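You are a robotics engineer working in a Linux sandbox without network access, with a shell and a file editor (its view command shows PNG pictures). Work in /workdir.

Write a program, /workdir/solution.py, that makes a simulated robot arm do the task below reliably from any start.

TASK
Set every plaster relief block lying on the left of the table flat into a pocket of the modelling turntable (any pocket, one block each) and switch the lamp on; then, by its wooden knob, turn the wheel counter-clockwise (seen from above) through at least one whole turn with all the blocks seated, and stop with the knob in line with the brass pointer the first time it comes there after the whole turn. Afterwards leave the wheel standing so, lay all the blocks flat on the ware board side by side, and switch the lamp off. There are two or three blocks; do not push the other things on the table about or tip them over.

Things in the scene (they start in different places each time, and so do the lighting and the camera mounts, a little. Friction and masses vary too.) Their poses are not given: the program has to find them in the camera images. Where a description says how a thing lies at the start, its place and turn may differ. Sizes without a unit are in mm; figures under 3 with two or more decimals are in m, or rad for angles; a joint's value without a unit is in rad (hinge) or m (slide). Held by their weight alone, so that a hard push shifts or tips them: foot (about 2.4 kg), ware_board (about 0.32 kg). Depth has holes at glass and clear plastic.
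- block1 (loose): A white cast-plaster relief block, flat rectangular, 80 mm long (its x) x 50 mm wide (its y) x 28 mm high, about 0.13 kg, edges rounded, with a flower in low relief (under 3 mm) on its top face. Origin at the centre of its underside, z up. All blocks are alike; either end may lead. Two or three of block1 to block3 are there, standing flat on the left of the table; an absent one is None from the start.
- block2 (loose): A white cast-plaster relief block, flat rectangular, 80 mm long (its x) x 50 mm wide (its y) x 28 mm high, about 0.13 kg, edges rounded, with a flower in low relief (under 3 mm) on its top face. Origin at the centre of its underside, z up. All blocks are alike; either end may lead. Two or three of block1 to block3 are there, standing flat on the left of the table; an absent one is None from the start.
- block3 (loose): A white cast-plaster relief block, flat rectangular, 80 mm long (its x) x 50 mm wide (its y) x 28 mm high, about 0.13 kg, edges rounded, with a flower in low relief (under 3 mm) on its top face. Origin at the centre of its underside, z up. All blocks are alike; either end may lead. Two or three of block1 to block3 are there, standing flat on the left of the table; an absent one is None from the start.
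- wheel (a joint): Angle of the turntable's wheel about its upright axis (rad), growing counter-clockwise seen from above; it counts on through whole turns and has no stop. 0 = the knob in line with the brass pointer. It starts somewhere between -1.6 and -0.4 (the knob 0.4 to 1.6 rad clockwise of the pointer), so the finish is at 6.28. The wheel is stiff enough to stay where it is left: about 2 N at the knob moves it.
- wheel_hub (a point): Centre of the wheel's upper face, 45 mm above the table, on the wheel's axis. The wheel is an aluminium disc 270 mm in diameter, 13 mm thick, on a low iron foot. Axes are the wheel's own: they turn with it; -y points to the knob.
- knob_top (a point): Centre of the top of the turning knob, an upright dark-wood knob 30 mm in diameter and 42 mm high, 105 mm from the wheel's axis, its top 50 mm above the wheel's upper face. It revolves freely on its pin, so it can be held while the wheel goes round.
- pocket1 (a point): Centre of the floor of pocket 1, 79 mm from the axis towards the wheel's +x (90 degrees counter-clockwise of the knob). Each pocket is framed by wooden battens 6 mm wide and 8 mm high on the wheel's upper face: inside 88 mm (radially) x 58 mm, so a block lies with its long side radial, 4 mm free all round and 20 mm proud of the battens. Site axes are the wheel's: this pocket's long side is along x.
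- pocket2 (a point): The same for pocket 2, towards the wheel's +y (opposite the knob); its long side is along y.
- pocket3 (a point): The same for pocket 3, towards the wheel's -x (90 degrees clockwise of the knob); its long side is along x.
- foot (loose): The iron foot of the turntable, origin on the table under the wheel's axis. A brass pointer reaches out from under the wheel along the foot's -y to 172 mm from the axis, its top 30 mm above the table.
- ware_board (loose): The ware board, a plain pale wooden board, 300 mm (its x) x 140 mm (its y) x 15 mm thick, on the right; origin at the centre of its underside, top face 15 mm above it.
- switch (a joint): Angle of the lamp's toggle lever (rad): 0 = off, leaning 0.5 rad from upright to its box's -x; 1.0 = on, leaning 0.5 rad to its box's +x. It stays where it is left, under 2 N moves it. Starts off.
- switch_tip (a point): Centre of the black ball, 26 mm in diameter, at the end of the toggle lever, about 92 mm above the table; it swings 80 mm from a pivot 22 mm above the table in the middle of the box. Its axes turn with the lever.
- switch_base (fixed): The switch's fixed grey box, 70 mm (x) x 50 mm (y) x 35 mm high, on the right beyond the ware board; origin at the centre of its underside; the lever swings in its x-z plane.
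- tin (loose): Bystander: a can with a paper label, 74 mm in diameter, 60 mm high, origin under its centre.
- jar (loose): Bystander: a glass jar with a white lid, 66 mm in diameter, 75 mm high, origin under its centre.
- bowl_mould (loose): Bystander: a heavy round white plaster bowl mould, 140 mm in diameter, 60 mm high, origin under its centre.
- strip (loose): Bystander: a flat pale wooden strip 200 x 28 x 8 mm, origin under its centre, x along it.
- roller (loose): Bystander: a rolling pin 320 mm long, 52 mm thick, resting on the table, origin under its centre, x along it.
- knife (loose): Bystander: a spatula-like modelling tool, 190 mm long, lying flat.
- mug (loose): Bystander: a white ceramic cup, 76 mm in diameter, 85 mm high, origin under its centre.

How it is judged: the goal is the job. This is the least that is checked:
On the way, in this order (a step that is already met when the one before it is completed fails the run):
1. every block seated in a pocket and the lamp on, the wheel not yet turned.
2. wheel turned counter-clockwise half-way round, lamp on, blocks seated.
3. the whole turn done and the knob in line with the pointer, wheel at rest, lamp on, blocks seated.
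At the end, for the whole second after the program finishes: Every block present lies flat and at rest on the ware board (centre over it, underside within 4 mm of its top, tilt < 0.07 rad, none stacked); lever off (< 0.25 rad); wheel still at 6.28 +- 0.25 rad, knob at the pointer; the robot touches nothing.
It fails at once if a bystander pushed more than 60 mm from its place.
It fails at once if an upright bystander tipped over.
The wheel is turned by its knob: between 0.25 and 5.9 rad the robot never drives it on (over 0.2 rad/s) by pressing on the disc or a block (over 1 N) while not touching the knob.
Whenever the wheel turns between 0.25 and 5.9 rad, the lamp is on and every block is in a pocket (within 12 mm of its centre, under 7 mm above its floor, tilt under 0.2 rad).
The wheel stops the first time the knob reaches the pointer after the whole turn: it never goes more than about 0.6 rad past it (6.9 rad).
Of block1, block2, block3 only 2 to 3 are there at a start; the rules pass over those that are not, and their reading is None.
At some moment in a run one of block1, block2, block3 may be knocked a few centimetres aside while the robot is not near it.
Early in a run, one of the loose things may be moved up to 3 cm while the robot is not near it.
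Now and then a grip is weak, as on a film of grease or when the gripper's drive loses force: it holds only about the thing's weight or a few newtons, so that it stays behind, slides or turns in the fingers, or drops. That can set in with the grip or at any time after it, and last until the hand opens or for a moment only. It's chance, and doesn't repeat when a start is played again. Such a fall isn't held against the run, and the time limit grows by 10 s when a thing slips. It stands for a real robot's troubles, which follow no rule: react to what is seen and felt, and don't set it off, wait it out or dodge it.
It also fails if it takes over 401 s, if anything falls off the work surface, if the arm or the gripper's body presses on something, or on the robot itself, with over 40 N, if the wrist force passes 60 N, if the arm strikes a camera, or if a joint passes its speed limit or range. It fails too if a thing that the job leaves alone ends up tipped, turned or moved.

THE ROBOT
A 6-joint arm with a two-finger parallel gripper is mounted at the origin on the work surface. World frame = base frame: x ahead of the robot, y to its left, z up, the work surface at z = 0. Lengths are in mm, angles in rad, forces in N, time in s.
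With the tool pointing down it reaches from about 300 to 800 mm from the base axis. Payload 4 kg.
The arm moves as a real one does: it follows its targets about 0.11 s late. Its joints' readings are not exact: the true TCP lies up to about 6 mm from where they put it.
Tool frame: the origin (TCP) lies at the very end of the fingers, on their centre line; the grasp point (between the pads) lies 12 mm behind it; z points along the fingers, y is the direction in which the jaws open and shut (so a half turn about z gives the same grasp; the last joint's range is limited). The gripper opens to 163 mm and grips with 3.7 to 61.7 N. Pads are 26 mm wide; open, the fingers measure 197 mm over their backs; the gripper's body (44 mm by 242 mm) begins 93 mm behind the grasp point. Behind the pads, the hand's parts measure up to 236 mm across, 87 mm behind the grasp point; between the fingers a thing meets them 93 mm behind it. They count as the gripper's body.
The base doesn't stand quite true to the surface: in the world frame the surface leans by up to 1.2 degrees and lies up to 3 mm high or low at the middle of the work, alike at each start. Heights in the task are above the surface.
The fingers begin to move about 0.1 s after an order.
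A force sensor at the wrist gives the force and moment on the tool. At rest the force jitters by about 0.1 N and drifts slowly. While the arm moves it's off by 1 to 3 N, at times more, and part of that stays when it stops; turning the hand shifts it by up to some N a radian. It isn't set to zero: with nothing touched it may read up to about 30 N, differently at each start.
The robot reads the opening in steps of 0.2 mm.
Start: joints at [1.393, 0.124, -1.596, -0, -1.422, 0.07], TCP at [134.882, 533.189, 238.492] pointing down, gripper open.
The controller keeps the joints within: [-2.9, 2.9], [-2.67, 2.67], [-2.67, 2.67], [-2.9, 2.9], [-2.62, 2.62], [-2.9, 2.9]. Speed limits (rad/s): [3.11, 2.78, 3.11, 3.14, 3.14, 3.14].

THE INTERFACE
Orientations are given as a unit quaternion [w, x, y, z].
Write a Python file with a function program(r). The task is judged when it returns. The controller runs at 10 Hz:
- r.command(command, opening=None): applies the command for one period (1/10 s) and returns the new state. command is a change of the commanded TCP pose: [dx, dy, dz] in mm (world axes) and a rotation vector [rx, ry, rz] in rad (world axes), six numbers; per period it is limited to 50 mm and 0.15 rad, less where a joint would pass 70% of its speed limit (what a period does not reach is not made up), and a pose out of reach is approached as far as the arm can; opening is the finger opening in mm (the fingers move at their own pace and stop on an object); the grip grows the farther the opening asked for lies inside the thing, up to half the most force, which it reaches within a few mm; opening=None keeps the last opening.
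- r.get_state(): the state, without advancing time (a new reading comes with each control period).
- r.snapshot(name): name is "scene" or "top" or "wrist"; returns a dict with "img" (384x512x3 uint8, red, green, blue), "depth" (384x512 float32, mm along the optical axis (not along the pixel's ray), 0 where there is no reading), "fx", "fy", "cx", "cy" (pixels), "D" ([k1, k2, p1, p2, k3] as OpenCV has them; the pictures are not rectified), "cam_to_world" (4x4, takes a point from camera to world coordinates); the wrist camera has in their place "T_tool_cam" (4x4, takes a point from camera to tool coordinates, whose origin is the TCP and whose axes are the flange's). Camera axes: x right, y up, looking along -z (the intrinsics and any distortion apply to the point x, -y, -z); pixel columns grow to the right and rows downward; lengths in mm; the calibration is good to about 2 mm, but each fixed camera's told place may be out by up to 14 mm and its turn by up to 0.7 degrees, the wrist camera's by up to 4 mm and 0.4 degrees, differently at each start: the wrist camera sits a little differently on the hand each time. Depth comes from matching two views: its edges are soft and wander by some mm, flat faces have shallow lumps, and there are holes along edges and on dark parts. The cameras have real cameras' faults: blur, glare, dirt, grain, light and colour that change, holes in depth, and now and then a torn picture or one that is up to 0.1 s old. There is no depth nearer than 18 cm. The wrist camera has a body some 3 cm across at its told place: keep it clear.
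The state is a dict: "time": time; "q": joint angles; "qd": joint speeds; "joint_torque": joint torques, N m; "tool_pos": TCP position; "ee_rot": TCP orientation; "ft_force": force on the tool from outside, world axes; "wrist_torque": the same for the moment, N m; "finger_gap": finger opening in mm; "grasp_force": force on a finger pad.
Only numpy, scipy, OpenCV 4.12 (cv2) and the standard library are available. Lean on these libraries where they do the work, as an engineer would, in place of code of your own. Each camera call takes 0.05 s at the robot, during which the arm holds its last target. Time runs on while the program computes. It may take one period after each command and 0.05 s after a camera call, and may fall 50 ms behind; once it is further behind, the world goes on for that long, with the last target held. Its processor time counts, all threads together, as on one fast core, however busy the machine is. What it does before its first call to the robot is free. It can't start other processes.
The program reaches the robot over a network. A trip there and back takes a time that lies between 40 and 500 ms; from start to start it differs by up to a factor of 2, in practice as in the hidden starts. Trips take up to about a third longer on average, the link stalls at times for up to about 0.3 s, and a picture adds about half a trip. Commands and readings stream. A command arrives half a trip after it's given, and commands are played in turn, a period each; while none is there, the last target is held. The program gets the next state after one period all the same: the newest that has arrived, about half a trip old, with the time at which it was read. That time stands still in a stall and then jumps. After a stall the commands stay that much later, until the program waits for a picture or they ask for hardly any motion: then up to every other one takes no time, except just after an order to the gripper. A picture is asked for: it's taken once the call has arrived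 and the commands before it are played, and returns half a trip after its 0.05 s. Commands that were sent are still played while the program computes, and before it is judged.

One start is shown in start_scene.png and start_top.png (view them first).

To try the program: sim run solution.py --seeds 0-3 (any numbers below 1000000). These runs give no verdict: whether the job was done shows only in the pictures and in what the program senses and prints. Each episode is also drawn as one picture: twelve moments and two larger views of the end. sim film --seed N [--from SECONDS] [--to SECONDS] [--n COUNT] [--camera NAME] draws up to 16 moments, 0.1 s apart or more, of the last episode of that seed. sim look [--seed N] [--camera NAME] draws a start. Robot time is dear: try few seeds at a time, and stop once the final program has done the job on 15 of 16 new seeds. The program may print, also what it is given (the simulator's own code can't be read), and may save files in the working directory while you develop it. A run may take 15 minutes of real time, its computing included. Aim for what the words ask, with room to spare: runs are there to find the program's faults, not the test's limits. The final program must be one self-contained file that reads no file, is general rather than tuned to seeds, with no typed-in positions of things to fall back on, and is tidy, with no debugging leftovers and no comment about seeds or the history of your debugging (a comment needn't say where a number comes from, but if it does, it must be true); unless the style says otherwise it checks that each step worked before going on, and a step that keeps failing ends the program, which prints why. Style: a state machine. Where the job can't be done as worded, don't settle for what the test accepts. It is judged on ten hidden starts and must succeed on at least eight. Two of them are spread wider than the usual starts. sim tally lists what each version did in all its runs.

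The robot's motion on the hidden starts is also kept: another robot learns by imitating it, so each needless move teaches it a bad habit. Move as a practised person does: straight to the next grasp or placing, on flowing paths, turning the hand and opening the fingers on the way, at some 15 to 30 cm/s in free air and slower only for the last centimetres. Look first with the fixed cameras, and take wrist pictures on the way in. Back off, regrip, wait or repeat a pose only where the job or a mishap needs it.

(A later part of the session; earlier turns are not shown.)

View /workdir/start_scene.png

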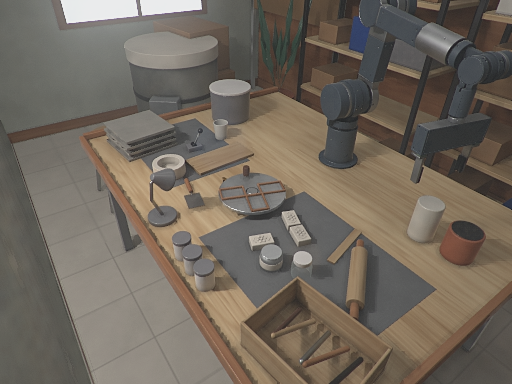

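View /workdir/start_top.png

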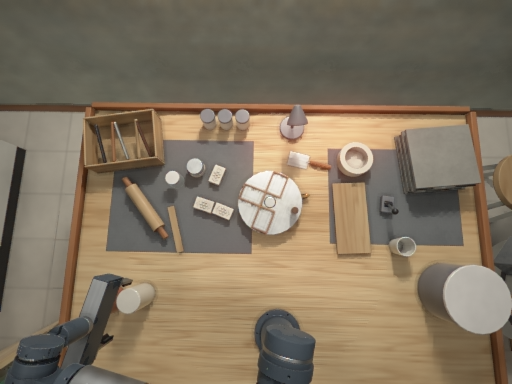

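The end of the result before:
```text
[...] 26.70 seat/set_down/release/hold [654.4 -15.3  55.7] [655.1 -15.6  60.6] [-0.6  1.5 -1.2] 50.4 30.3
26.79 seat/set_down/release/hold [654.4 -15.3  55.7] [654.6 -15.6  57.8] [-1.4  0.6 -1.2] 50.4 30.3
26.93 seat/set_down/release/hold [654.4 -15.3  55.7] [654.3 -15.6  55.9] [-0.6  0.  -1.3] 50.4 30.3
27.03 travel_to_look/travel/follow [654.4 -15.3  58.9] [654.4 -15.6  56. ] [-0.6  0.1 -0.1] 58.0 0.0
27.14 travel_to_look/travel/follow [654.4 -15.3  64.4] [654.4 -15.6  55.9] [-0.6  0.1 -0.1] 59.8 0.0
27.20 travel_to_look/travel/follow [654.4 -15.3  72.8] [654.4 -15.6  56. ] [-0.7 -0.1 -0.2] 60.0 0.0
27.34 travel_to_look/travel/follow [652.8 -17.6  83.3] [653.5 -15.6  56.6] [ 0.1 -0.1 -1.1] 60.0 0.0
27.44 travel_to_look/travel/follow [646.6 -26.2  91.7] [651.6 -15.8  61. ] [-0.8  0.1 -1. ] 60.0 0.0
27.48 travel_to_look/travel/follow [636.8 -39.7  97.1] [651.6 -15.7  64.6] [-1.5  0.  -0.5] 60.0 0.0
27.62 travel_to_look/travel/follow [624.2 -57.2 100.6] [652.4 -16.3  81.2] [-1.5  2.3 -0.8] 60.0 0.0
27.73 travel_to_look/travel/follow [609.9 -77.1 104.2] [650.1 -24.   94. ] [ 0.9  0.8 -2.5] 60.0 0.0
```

```bash
cd /workdir && sim tally | tail -4; python3 -c "import matplotlib" ; cat > dev/cr.py <<'E'
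from lib import *
import itertools
fs=sorted(glob.glob('data/r*.pkl'))[-int(sys.argv[1]):]
tiles=[]
for f in fs:
    log,pics=load(f)
    idx=[i for i,l in enumerate(log) if 'lead_knob' in l['tag']]
    if not idx: continue
    g=[idx[0]]
    while g[-1]+1 in idx:g.append(g[-1]+1)
    if len(g)<40: continue
    p=[p for p in pics if p['i']<=g[0] and p['name']=='wrist'][-1];f0=p['state']['ft_force']
    v,t=view(p);w=S.find_wheel(v,t,p['ctx']['wheel'])
    P=np.array([log[i]['tool_pos'] for i in g]);F=np.array([log[i]['ft_force']-f0 for i in g]);C=np.array([log[i]['cmd'] for i in g])
    d=P[:,:2]-w.centre;a=np.unwrap(np.arctan2(d[:,1],d[:,0]));r=np.linalg.norm(d,axis=1)-105
    dc=C[:,:2]-w.centre;ac=np.unwrap(np.arctan2(dc[:,1],dc[:,0]));rc=np.linalg.norm(dc,axis=1)-105
    if a[0]>0:a-=2*np.pi;ac-=2*np.pi
    u=d/np.linalg.norm(d,axis=1)[:,None];fr=(F[:,:2]*u).sum(1);ft=F[:,1]*u[:,0]-F[:,0]*u[:,1]
    im=np.full((240,480,3),255,np.uint8)
    X=lambda a:(a+3.2)*55;Y=lambda y:120-y*8
    for y in(-10,-5,0,5,10):cv2.line(im,(0,int(Y(y))),(480,int(Y(y))),(200,200,200) if y else (0,0,0))
    for k in range(-2,4):cv2.line(im,(int(X(k*np.pi/2)),0),(int(X(k*np.pi/2)),240),(200,200,200))
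    for aa,y,c in((a,fr,(0,0,255)),(a,ft,(0,160,0)),(a,F[:,2],(255,0,0)),(a,r*2,(0,0,0)),(ac,rc*2,(200,0,200))):
        cv2.polylines(im,[np.int32(np.c_[X(aa),Y(y)])],False,c,1,cv2.LINE_AA)
    cv2.putText(im,f[10:22],(2,230),0,.5,(0,0,0));tiles.append(im)
while len(tiles)%3:tiles.append(tiles[0]*0)
cv2.imwrite('dev/m.png',np.vstack([np.hstack(tiles[i:i+3]) for i in range(0,len(tiles),3)]))
E
python3 dev/cr.py 16
```

View /workdir/dev/m.png

```text
version 11, dev/drop.py: 7 runs, on seeds 5-11; peak wrist force 30 N, highest fall 74 mm, largest shift of a thing to be left alone 10 mm
version 12, dev/exp.py: 1 runs, on seeds 6; peak wrist force 20 N, highest fall 0 mm, largest shift of a thing to be left alone 0 mm
version 13, dev/exp.py: 2 runs, on seeds 12-13; peak wrist force 26 N, highest fall 0 mm, largest shift of a thing to be left alone 0 mm
version 14, solution.py as it stands: 4 runs, on seeds 100-103; peak wrist force 29 N, highest fall 0 mm, largest shift of a thing to be left alone 0 mm
Traceback (most recent call last):
  File "<string>", line 1, in <module>
    import matplotlib
ModuleNotFoundError: No module named 'matplotlib'
```

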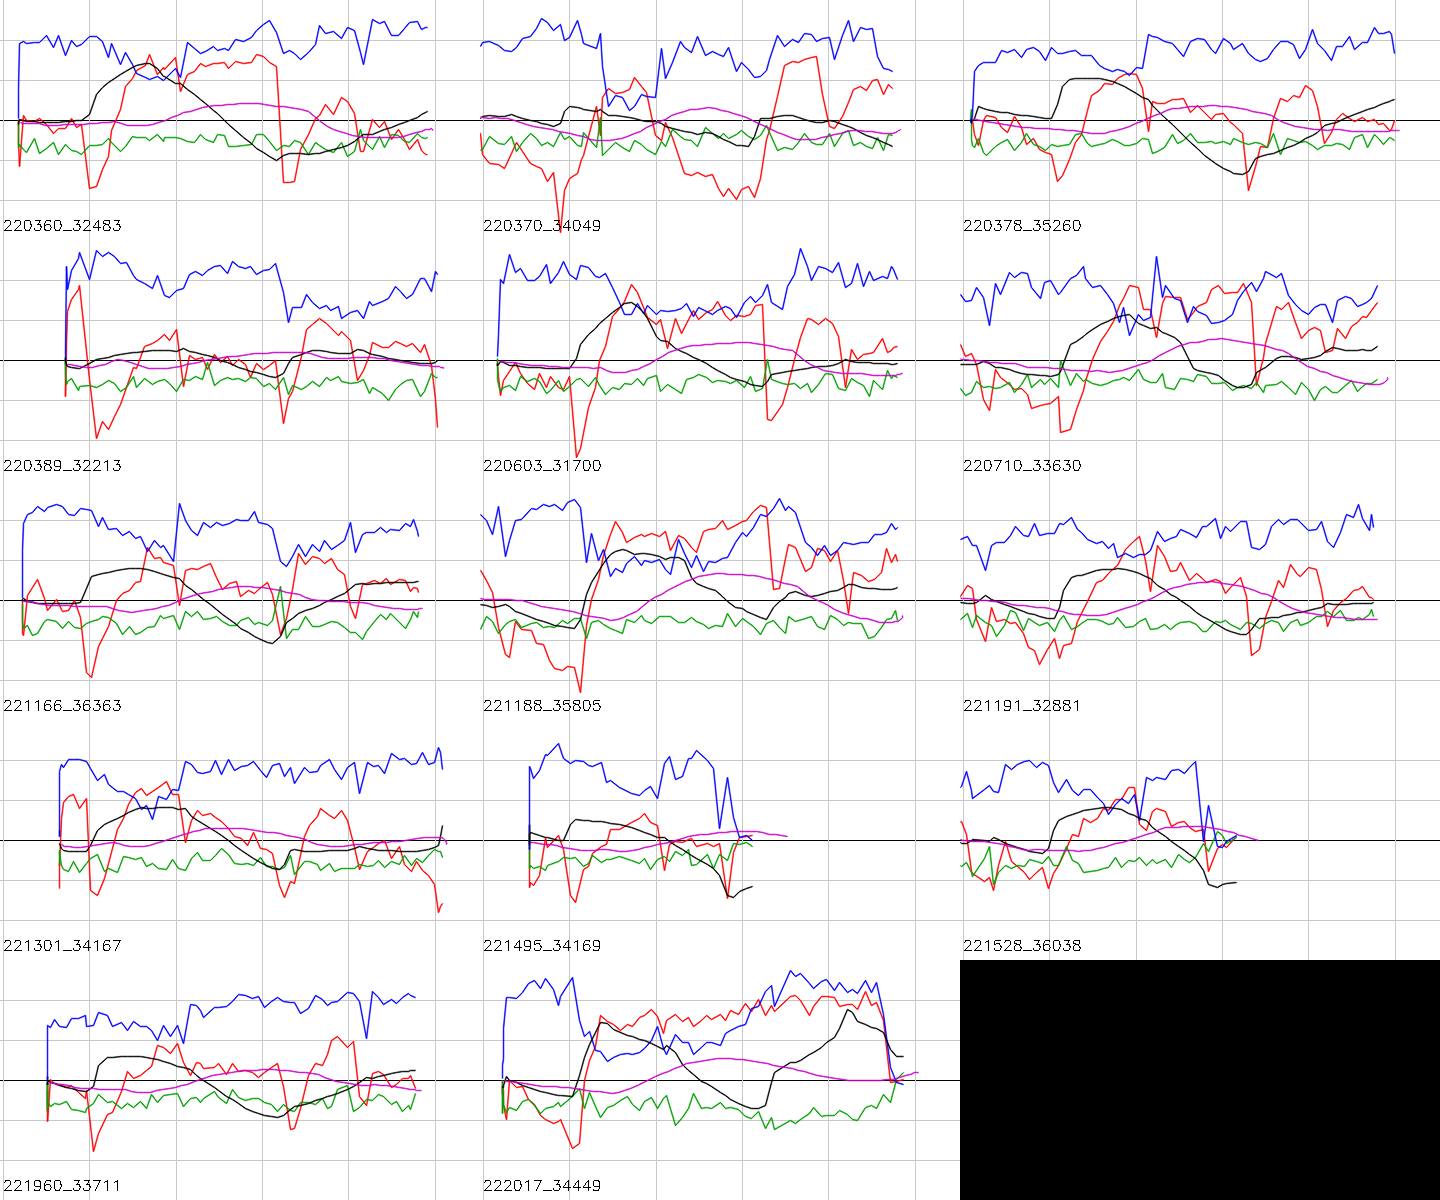

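```bash
cd /workdir && PYTHONPATH=dev python3 - <<'E'
from ed import Ed
with Ed() as rep:
    rep('''KNOB_GRIP_FORCE = 5.0       # light, so that the pads slide on the knob before they can tip the turntable
''','''KNOB_GRIP_FORCE = 9.0       # the knob does not roll along the pads, yet they slide before the turntable tips
''')
    rep('''self.arm.grip(KNOB_DIAMETER, LIGHT)''','''self.arm.grip(KNOB_DIAMETER, 1.5 * LIGHT)''')
    rep('''np.clip(13 - force[2], 3, 25)''','''np.clip(17 - force[2], 2, 25)''')
    rep('''KNOB_DIAMETER - 0.9, KNOB_DIAMETER - 0.3)''','''KNOB_DIAMETER - 1.2, KNOB_DIAMETER - 0.5)''')
    rep('''            if np.linalg.norm(self.state["ft_force"] - usual_forces, axis=1).min() > force_limit:
''','''            forces = self.state["ft_force"] - usual_forces
            heading = stride[:3] / max(np.linalg.norm(stride[:3]), 1e-6)
            forces -= np.outer(np.maximum(forces @ heading, 0), heading)    # a push from behind is no bump
            if np.linalg.norm(forces, axis=1).min() > force_limit:
''')
E
python3 - <<'E'
s=open('/workdir/dev/wrap.py').read()
hook='''
def ck3(j,w,t):
    ck2(j,w,t);raise S.Stuck('end of experiment')
S.Job.check_knob=ck3
'''
open('/workdir/dev/exp.py','w').write(s.replace('#HOOK',hook))
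E
sim run dev/exp.py --seeds 100,103 | grep -v drawn; python3 dev/cr.py 3; python3 dev/s.py -2 -1
```

View /workdir/dev/m.png

```text
seed 100: ran (41.23 s, 0.23 s of it while the program computed)
  peaks (forces smoothed over 0.04 s; joint_speed as a share of its limit): {'wrist_N': 18.26, 'joint_speed': 0.36}
  printed:
       0.0 s  found 2 blocks, the wheel, the board and the switch
       8.9 s  a block lies in pocket 3
      16.7 s  a block did not go down cleanly
      18.2 s  the block lies well after all
      25.4 s  the lamp is on
            centre [594.7  76.5] angle -0.43
      37.6 s  the knob stands at the pointer
            knob err -0.018 [594.2  75.1]
    Giving up end of experiment
    data/r1799222232_35370.pkl
seed 103: ran (49.88 s, 0.12 s of it while the program computed)
  peaks (forces smoothed over 0.04 s; joint_speed as a share of its limit): {'wrist_N': 21.85, 'joint_speed': 0.34}
  printed:
       0.0 s  found 3 blocks, the wheel, the board and the switch
       9.6 s  a block lies in pocket 3
      17.8 s  a block lies in pocket 2
      26.9 s  a block lies in pocket 1
      33.3 s  the lamp is on
            centre [622.7  66.8] angle -1.33
      46.4 s  the knob stands at the pointer
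            knob err -0.008 [623.1  65.7]
    Giving up end of experiment
    data/r1799222245_34449.pkl
2 run
--- -2 mount [ 2.1  1.9 -0.7]
7.6 seat/set_down/lower_block [-0.7 -1.  -2.6] [ 1.3  0.7 -0.2] gap 49.9 grip 13.6
13.2 seat/travel_to_look/travel/follow [ -0.9  -1.8 -10.7] [2.1 1.1 1. ] gap 49.9 grip 30.8
15.3 seat/set_down/lower_block [-1.  -1.  -2.4] [1.2 1.8 6. ] gap 49.9 grip 13.2
24.0 switch/follow [-5.5 -2.3 -0.1] [1.8 1.6 7.2] gap 25.4 grip 4.5
30.9 crank/lk2/lead_knob [-7.4 -3.6  0.4] [ 5.4  8.1 18.1] gap 29.4 grip 10.1
37.4 crank [-3.4 -1.2  0.2] [-1.4  1.1 16.8] gap 30.1 grip 0.0
--- -1 mount [ 1.2 -0.4 -1.2]
8.1 seat/set_down/lower_block [-1.4 -0.7 -2.4] [0.4 1.8 0.4] gap 49.9 grip 14.0
16.4 seat/set_down/lower_block [-1.8 -0.8 -2. ] [ 0.5  0.6 -0.6] gap 49.9 grip 13.6
25.5 seat/set_down/lower_block [-1.5  0.  -1.8] [ 0.5  1.3 -0.2] gap 50.4 grip 30.3
31.9 switch/follow [-9.6 -0.2 -0.1] [0.3 2.9 7.9] gap 25.4 grip 4.5
38.9 crank/lk2/lead_knob [-7.  -4.6  0. ] [ 6.9 11.2 21.6] gap 29.4 grip 9.9
46.2 crank [-3.3 -2.2 17.3] [-2.5  5.8 18.5] gap 29.4 grip 9.8
46.5 pick/travel_to_look/travel/follow [-2.6 -2.  -1.3] [ 0.9  6.1 18.4] gap 65.9 grip 0.0
```

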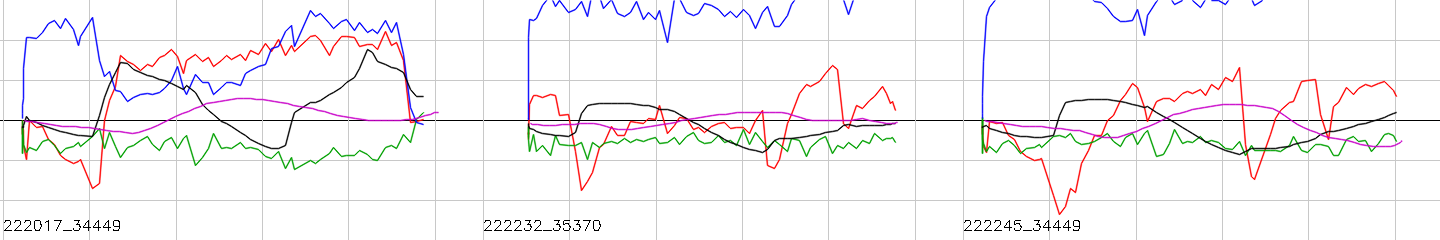

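```bash
cd /workdir && python3 dev/t.py -2 '' 11.8 14.0;  python3 dev/t.py -2 '' 15.2 17.3; cd /workdir && PYTHONPATH=dev python3 - <<'E'
from lib import *
log,pics=load(-2)
ps=[p for p in pics if 10<p['state']['time']<19 and p['name']=='wrist'];sheet(ps,cols=3)
for p in ps:
    v,t=view(p);w=S.find_wheel(v,t,p['ctx']['wheel'])
    print(p['tag'],p['state']['time'],p['state']['tool_pos'],w and (w.centre,round(w.knob,3),w.pocket(1),w.pocket(2),w.face.lift(w.pocket(1)[0])),[(b.centre,round(b.yaw,3)) for b in S.find_blocks(v,t,p['state']['tool_pos'],120)])
E
```

View /workdir/dev/m.png

```text
11.88 pick/descend/follow [653.4 243.4  48.2] [651.1 227.8  83.8] [-0.9 -0.2 -0.4] 65.9 0.0
11.99 pick/descend/follow [653.4 243.2  35. ] [652.8 238.7  71.3] [ 0.6  1.9 -0.1] 65.9 0.0
12.07 pick/descend/follow [653.3 243.   25.8] [653.2 243.5  58.6] [-0.8  0.5 -0.6] 65.9 0.0
12.18 pick/descend/follow [653.3 243.   19.8] [654.5 245.4  44.8] [-0.9  1.   1.6] 65.9 0.0
12.28 pick/descend/follow [653.3 242.9  15.8] [653.6 244.6  32.6] [-0.9 -0.3  0.1] 65.9 0.0
12.38 pick/descend/follow [653.2 242.8  12.4] [652.8 244.1  23.7] [-0.  -0.7 -0.5] 65.9 0.0
12.47 pick/descend/follow [653.2 242.8   9.4] [653.  244.1  19.6] [-0.3  0.6 -0.1] 65.9 0.0
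12.59 pick/descend/follow [653.2 242.8   7.5] [653.5 244.2  15.4] [ 0.2  0.4 -0.1] 65.9 0.0
12.68 pick/descend/follow [653.2 242.8   7. ] [653.4 244.1  12.4] [0.1 0.4 0.3] 65.9 0.0
12.79 pick/grip/hold [653.2 242.8   7. ] [653.  243.9   9.2] [-0.1 -0.  -0.8] 65.9 0.0
12.89 pick/grip/hold [653.2 242.8   7. ] [652.8 243.8   7.6] [ 0.  -0.1 -0.4] 65.9 0.0
12.95 pick/grip/hold [653.2 242.8   7. ] [652.9 243.7   7.3] [-0.1  0.   0.1] 65.7 0.0
13.08 pick/grip/hold [653.2 242.8   7. ] [653.1 243.3   7.4] [0.  0.  0.4] 49.9 30.8
13.19 travel_to_look/travel/follow [653.2 242.8  10. ] [653.2 243.1   7.4] [-0.2  0.6  0.8] 49.9 30.8
13.26 travel_to_look/travel/follow [653.2 242.8  15. ] [653.3 243.    7.4] [-0.2  0.5  1. ] 49.9 30.9
13.38 travel_to_look/travel/follow [653.2 242.8  23. ] [653.3 242.9   7.4] [-0.3  0.6  0.8] 49.9 13.4
13.47 travel_to_look/travel/follow [653.2 242.8  35.1] [652.7 242.6   7.9] [ 0.3  0.2 -0.7] 49.9 13.4
13.58 travel_to_look/travel/follow [653.2 242.5  50.6] [651.1 241.8  13.2] [ 1.  -0.3 -1.2] 49.9 13.4
13.68 travel_to_look/travel/follow [652.7 239.   66.5] [650.3 241.4  21.8] [  0.4  -1.4 -10.7] 49.9 30.8
13.78 travel_to_look/travel/follow [651.5 230.3  79.6] [650.8 241.6  35.9] [ 1.8 -0.7 -1.1] 49.9 30.8
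13.90 travel_to_look/travel/follow [649.7 216.9  89. ] [653.6 241.5  57.8] [-0.6  0.9 -1.5] 49.9 30.8
13.99 travel_to_look/travel/follow [647.4 199.8  94.6] [654.3 237.3  73.3] [-0.2 -0.3 -0.7] 49.9 30.8
15.35 n/lower_block/descend/follow [638.3 123.1 111.5] [637.  121.9 114.8] [-0.1  0.1 -0.9] 49.9 30.8
15.46 n/lower_block/descend/follow [641.1 126.3 105.7] [636.9 121.9 114.7] [-0.1  0.2 -1. ] 49.9 30.8
15.55 n/lower_block/descend/follow [645.1 131.   96.2] [636.9 121.8 114.5] [ 0.3 -0.4 -0.3] 49.9 23.6
15.68 n/lower_block/descend/follow [647.9 134.1  84.3] [637.8 122.1 109.8] [-0.5 -0.5 -0.6] 49.9 13.0
15.75 n/lower_block/descend/follow [648.7 135.   74.2] [640.6 124.2 104.6] [-0.8 -0.1  0.2] 49.9 13.0
15.84 n/lower_block/descend/follow [648.7 134.9  67.5] [644.9 129.   95.8] [-1.  -0.5  0.4] 49.9 13.0
15.97 n/lower_block/descend/follow [648.7 134.8  63.2] [648.  133.7  79.3] [-0.4 -1.  -2.4] 49.9 13.0
16.07 n/lower_block/descend/follow [648.7 134.8  59.6] [649.7 135.1  71.5] [-0.2 -0.4 -1.3] 49.9 13.0
16.18 n/lower_block/descend/follow [648.6 134.7  56.5] [650.7 135.4  67.8] [1.2 1.8 6. ] 49.9 13.1
16.27 n/lower_block/descend/follow [648.6 134.7  54.6] [650.9 135.4  64.9] [0.6 1.4 5.6] 49.9 13.2
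16.38 n/lower_block/descend/follow [648.6 134.7  54.1] [650.9 135.4  61.4] [0.9 1.  4.9] 49.9 13.2
16.47 seat/set_down/release/hold [648.6 134.7  54.1] [650.5 135.2  58.8] [0.4 0.5 2.5] 49.9 13.3
16.57 seat/set_down/release/hold [648.6 134.7  54.1] [650.1 135.1  56.5] [1.5 1.  4.6] 49.9 13.3
16.67 seat/set_down/release/hold [648.6 134.7  54.1] [649.4 134.9  55.4] [-0.8 -0.3 -0.9] 52.1 0.0
16.77 travel_to_look/travel/follow [648.6 134.7  56.9] [648.7 134.7  54.6] [-0.3 -0.3 -0.2] 63.7 0.0
16.82 travel_to_look/travel/follow [648.6 134.7  61.7] [648.5 134.7  54.3] [-0.2 -0.1 -0.1] 65.2 0.0
16.98 travel_to_look/travel/follow [648.6 134.7  69.5] [648.5 134.7  54.3] [-0.   0.1  0.3] 65.9 0.0
17.06 travel_to_look/travel/follow [648.1 134.1  81. ] [648.2 134.6  54.3] [0.  0.3 0.5] 65.9 0.0
17.18 travel_to_look/travel/follow [644.8 130.5  95.6] [646.6 134.1  55.8] [ 0.  -0.1 -0.4] 65.9 0.0
17.28 travel_to_look/travel/follow [639.  124.2 110.5] [646.1 134.   62. ] [ 0.8  0.3 -1.8] 65.9 0.0
Traceback (most recent call last):
  File "<stdin>", line 1, in <module>
  File "/workdir/dev/lib.py", line 1, in <module>
    import sys,pickle,glob,time,numpy as np,cv2
ModuleNotFoundError: No module named 'cv2'
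```

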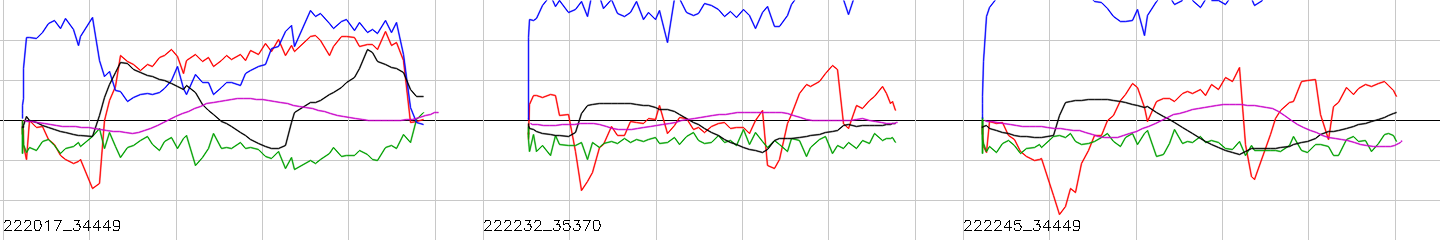

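```bash
cd /workdir && python3 dev/t.py -1 '' 20.0 24.2; cat > dev/q.py <<'E'
from lib import *
log,pics=load(-1)
ps=[p for p in pics if 18<p['state']['time']<38 and p['name']=='wrist'];sheet(ps,cols=4)
for p in ps:
    v,t=view(p)
    print(p['tag'],p['state']['time'],p['state']['tool_pos'],[(b.centre,round(b.yaw,3),round(b.top.slope,3)) for b in S.find_blocks(v,t,p['state']['tool_pos'],120)])
import collections
for f in sorted(glob.glob('data/r*.pkl'))[-18:]:
    log,_=load(f);import itertools
    print(f[10:22],[ '%.1f/%.0f'%(g[-1]['finger_gap'],g[-1]['grasp_force']) for g in (list(g) for k,g in itertools.groupby(log,key=lambda l:'lower_block' in l['tag']) if k)])
E
python3 dev/q.py
```

View /workdir/dev/m.png

```text
20.10 travel_to_look/travel/follow [388.4 289.5  98. ] [432.6 263.7 100.2] [ 1.3  0.8 -0.8] 65.9 0.0
20.18 travel_to_look/travel/follow [387.9 289.7  98. ] [420.1 271.2 100.5] [ 0.7  1.1 -0.5] 65.9 0.0
20.31 look_from_wrist/picture/hold [387.9 289.7  98. ] [403.  281.5 100.9] [ 0.3 -0.7 -1.7] 65.9 0.0
20.40 look_from_wrist/picture/hold [387.9 289.7  98. ] [395.3 286.1 101. ] [ 0.9 -0.3  0.1] 65.9 0.0
20.88 pick/descend/follow [389.9 288.6  95.6] [388.4 290.   99.4] [-0.3 -0.3 -0.1] 65.9 0.0
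21.01 pick/descend/follow [393.9 286.4  90.9] [388.3 289.9  99.2] [-0.4 -0.2 -0. ] 65.9 0.0
21.10 pick/descend/follow [400.4 282.7  83. ] [388.7 290.2  98.4] [-0.2 -0.2  0.5] 63.7 0.0
21.19 pick/descend/follow [406.5 279.2  69.5] [389.9 290.1  95.4] [-0.5  0.4 -0.2] 60.5 0.0
21.29 pick/descend/follow [408.9 277.6  52.6] [393.4 287.6  89.6] [-0.5 -0.  -0.8] 60.0 0.0
21.39 pick/descend/follow [408.9 277.3  37.6] [399.6 283.6  80.4] [-1.  -1.3  0.1] 60.0 0.0
21.50 pick/descend/follow [408.9 277.1  27. ] [407.1 280.4  66.2] [ 0.1 -0.6  0.3] 60.0 0.0
21.60 pick/descend/follow [408.9 276.9  20.2] [409.4 278.6  49.7] [ 0.  -0.6  0.4] 60.0 0.0
21.70 pick/descend/follow [408.8 276.9  15.7] [408.4 277.1  34.6] [-0.7 -0.6 -1.3] 60.0 0.0
21.80 pick/descend/follow [408.8 276.8  12.1] [408.  276.5  24.6] [-0.1  0.3 -0.9] 60.0 0.0
21.90 pick/descend/follow [408.8 276.7   9. ] [408.6 276.8  19.2] [-0.1  0.3 -0.9] 60.0 0.0
21.98 pick/descend/follow [408.8 276.7   7. ] [409.2 277.2  16.3] [-0.1  0.5 -0.1] 60.0 0.0
22.10 pick/descend/follow [408.8 276.7   6.5] [409.4 277.4  12.6] [-0.6  0.2  0. ] 60.0 0.0
22.21 pick/grip/hold [408.8 276.7   6.5] [409.1 277.1   9.2] [-1.  -0.2  0.1] 60.0 0.0
22.31 pick/grip/hold [408.8 276.7   6.5] [408.8 276.8   7.3] [-0.9 -0.   0.1] 60.0 0.0
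22.39 pick/grip/hold [408.8 276.7   6.5] [408.8 276.8   6.8] [-0.6 -0.2 -0.2] 59.3 0.0
22.51 pick/grip/hold [408.8 276.7   6.5] [408.8 276.8   6.8] [-0.5 -0.1 -0.3] 50.4 30.3
22.61 travel_to_look/travel/follow [408.8 276.7   9.6] [408.9 276.8   6.8] [-0.7 -0.1 -0.2] 50.4 30.3
22.70 travel_to_look/travel/follow [408.8 276.7  14.7] [408.9 276.8   6.8] [-0.5 -0.  -0.2] 50.4 30.3
22.80 travel_to_look/travel/follow [408.8 276.7  23.2] [408.9 276.8   6.8] [-0.6  0.  -0.9] 50.4 30.3
22.91 travel_to_look/travel/follow [409.  276.5  35.1] [407.9 276.    8.6] [-0.8 -0.2 -1.3] 50.4 30.3
22.98 travel_to_look/travel/follow [412.2 272.9  48.1] [407.1 275.3  11.8] [-0.7 -0.1 -1.2] 50.4 30.3
23.10 travel_to_look/travel/follow [420.1 264.1  59.1] [406.5 274.7  22.8] [-0.9  0.4 -1.5] 50.4 30.3
23.21 travel_to_look/travel/follow [432.  250.9  67.3] [408.9 274.9  37.4] [-1.3  1.3 -1.7] 50.4 30.3
23.31 travel_to_look/travel/follow [446.6 234.6  74.1] [414.4 271.3  51.5] [-1.8 -0.8 -1.8] 50.4 30.3
23.38 travel_to_look/travel/follow [462.2 217.2  81.3] [420.1 265.7  59.2] [-1.3 -1.2 -0.9] 50.4 30.3
23.49 travel_to_look/travel/follow [478.  199.6  88.6] [433.6 250.5  69. ] [-0.3  0.8 -1. ] 50.4 30.3
23.60 travel_to_look/travel/follow [493.7 182.   95.8] [449.3 232.9  77.4] [ 0.2  1.6 -2. ] 50.4 30.3
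23.69 travel_to_look/travel/follow [509.5 164.4 102.8] [463.6 217.1  84.5] [-2.6  0.8 -2. ] 50.4 30.3
23.79 travel_to_look/travel/follow [525.4 146.7 109.6] [479.5 199.3  91.7] [-1.6  1.9 -1.7] 50.4 30.3
23.86 travel_to_look/travel/follow [541.3 128.9 116.1] [490.  187.5  96.5] [-2.  -0.6 -0.3] 50.4 30.3
24.00 travel_to_look/travel/follow [557.3 111.1 122.1] [512.3 162.4 106.5] [-1.5 -2.2 -2.6] 50.4 30.3
24.06 travel_to_look/travel/follow [573.5  93.1 126.5] [521.5 152.  110.5] [-0.8 -2.2 -1.2] 50.4 30.3
pick 20.7833 [388.5 290.   99.5] [(array([400.3, 282.1,  21.9]), 2.603, 0.018)]
seat 25.4333 [642.1  17.  117.5] []
switch 29.9167 [ 427.5 -330.6  150.9] []
crank 36.9333 [566.4  50.1 189.8] [(array([595.4, 139.7,  69. ]), 1.947, 0.014), (array([649.4,  -4.6,  70.4]), 1.98, 0.014)]
220360_32483 ['49.9/16', '49.9/15', '49.9/14', '49.9/14', '49.9/15', '50.1/19']
220370_34049 ['49.9/14', '49.9/16', '49.9/14', '49.9/14', '49.9/14', '49.9/16']
220378_35260 ['49.9/16', '49.9/14', '49.9/14', '49.9/13', '49.9/14', '49.9/13']
220389_32213 ['49.9/14', '49.9/14', '49.9/17', '49.9/14', '49.9/14', '50.1/17']
220506_35988 []
220603_31700 ['49.9/14', '49.9/13', '49.9/14', '49.9/12']
220710_33630 ['49.9/14', '49.9/14', '49.9/14', '50.1/21', '49.9/14', '49.9/15', '49.9/14', '49.9/17']
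220966_35988 ['49.9/14', '49.9/14']
221166_36363 ['49.9/15', '49.9/14', '49.9/14', '50.1/20', '49.9/14', '50.1/23']
221188_35805 ['49.9/16', '49.9/14', '49.9/13', '49.9/12', '49.9/16', '49.9/13']
221191_32881 ['49.9/13', '49.9/14', '49.9/15', '80.0/15', '49.9/14', '49.9/14']
221301_34167 ['49.9/14', '49.9/14', '49.9/14', '50.1/18', '49.9/14', '27.9/14', '80.0/14', '80.0/14']
221495_34169 ['49.9/15', '49.9/14', '49.9/16', '49.9/13']
221528_36038 ['49.9/14', '49.9/15', '49.9/14', '49.9/14', '49.9/14', '49.9/14']
221960_33711 ['49.9/16', '49.9/14', '49.9/15', '49.9/13']
222017_34449 ['49.9/14', '50.1/21', '50.4/30', '49.9/14', '49.9/14', '49.9/17']
222232_35370 ['49.9/14', '49.9/13']
222245_34449 ['49.9/14', '49.9/14', '50.4/30']
```

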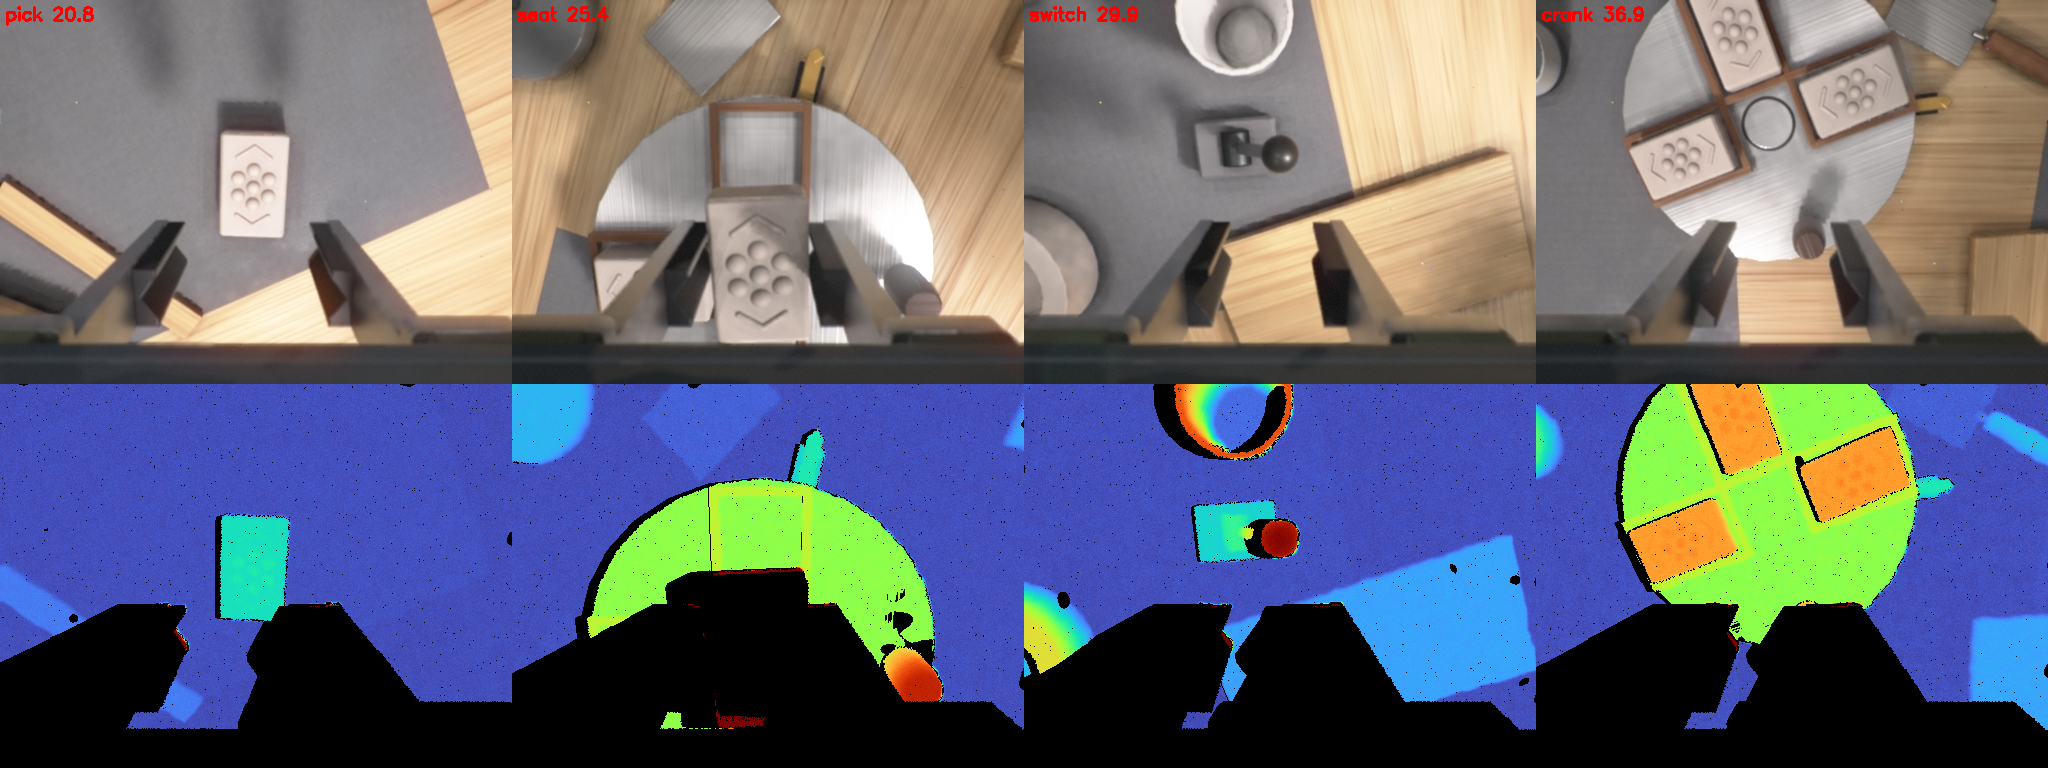

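```bash
cd /workdir && PYTHONPATH=dev:$PYTHONPATH python3 - <<'E'
from ed import Ed
with Ed() as rep:
    rep('''        """Lowers the held block in a light grip until it is down or meets something."""
        self.arm.opening = self.grasp.width - 0.7 * LIGHT
''','''        """Lowers the held block in a light grip until it is down or meets something.
        A block held askew measures wider, but must not drop if it straightens."""
        self.arm.opening = min(self.arm.state["finger_gap"] - 0.3, self.grasp.width - 0.12)
''')
E
cat > dev/q.py <<'E'
from lib import *
for f in sorted(glob.glob('data/r*.pkl'))[-18:]:
    log,pics=load(f)
    p=[p for p in pics if p['tag']=='crank']
    if not p: continue
    p=p[0];v,t=view(p);w=S.find_wheel(v,t,p['ctx']['wheel'])
    out=[]
    for b in p['ctx']['blocks']:
        c,y=w.pocket(b.place)
        m=S.find_rectangles(v,w.face.raised(28),(80,50),S.grid(c,10,5),5,4,5)
        if m: out.append('%d: %s %.3f'%(b.place,S.local(m[0].centre,c,y),S.wrap(m[0].yaw-y,np.pi)))
    print(f[10:22],' | '.join(out))
E
python3 dev/q.py
```

```text
220360_32483 2: [-0.5  1.8] 0.008 | 1: [-2.4  0.7] 0.001 | 3: [-1.8 -0.8] -0.010
220370_34049 1: [-1.4 -0.7] 0.003 | 2: [-1.   1.3] -0.003 | 3: [-1.5  0.9] 0.014
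220378_35260 1: [-0.7 -0.2] 0.027 | 3: [0.8 0.8] 0.027 | 2: [-1.2  4.6] 0.001
220389_32213 1: [-2.5  0.9] 0.006 | 2: [-2.6  1.2] -0.009 | 3: [-0.6 -0.3] 0.017
220603_31700 2: [-3.9  0.1] 0.006 | 3: [0.  3.6] -0.001
220710_33630 2: [-0.4  0.9] -0.011 | 3: [-0.5  1.5] -0.004 | 1: [ 0.7 -0.9] 0.018
221166_36363 3: [-0.4 -0.2] 0.015 | 2: [-1.6  1.9] 0.010 | 1: [-2.5  0.6] 0.004
221188_35805 3: [-1.   1.4] -0.012 | 1: [-1.4 -1. ] -0.001 | 2: [-0.8  2.1] 0.003
221191_32881 2: [-1.7  2.2] 0.000 | 1: [-0.4 -1.3] 0.007 | 3: [ 2.9 -3.9] -0.004
221301_34167 2: [0.4 1.7] -0.004 | 3: [-0.4  0.1] 0.011 | 1: [-2.4  0.4] -0.044
221495_34169 3: [-5.5 -4.1] -0.005 | 2: [-1.1  0.7] 0.001
221528_36038 2: [-1.4  1.4] -0.002 | 3: [-2.2  0.4] -0.006 | 1: [ 0.1 -0.6] 0.016
221960_33711 2: [-0.9  0.9] -0.012 | 3: [-2.9 -0.2] 0.004
222017_34449 3: [-1.1 -0.3] -0.009 | 2: [-2.3 -2.5] -0.013 | 1: [-2.8 -0.3] 0.046
222232_35370 3: [-1.6 -0.2] -0.021 | 2: [ 3.2 -2.6] 0.008
222245_34449 3: [-1.1 -0.3] 0.004 | 2: [-1.6 -2.4] 0.011 | 1: [-3.1 -0.2] 0.048
```

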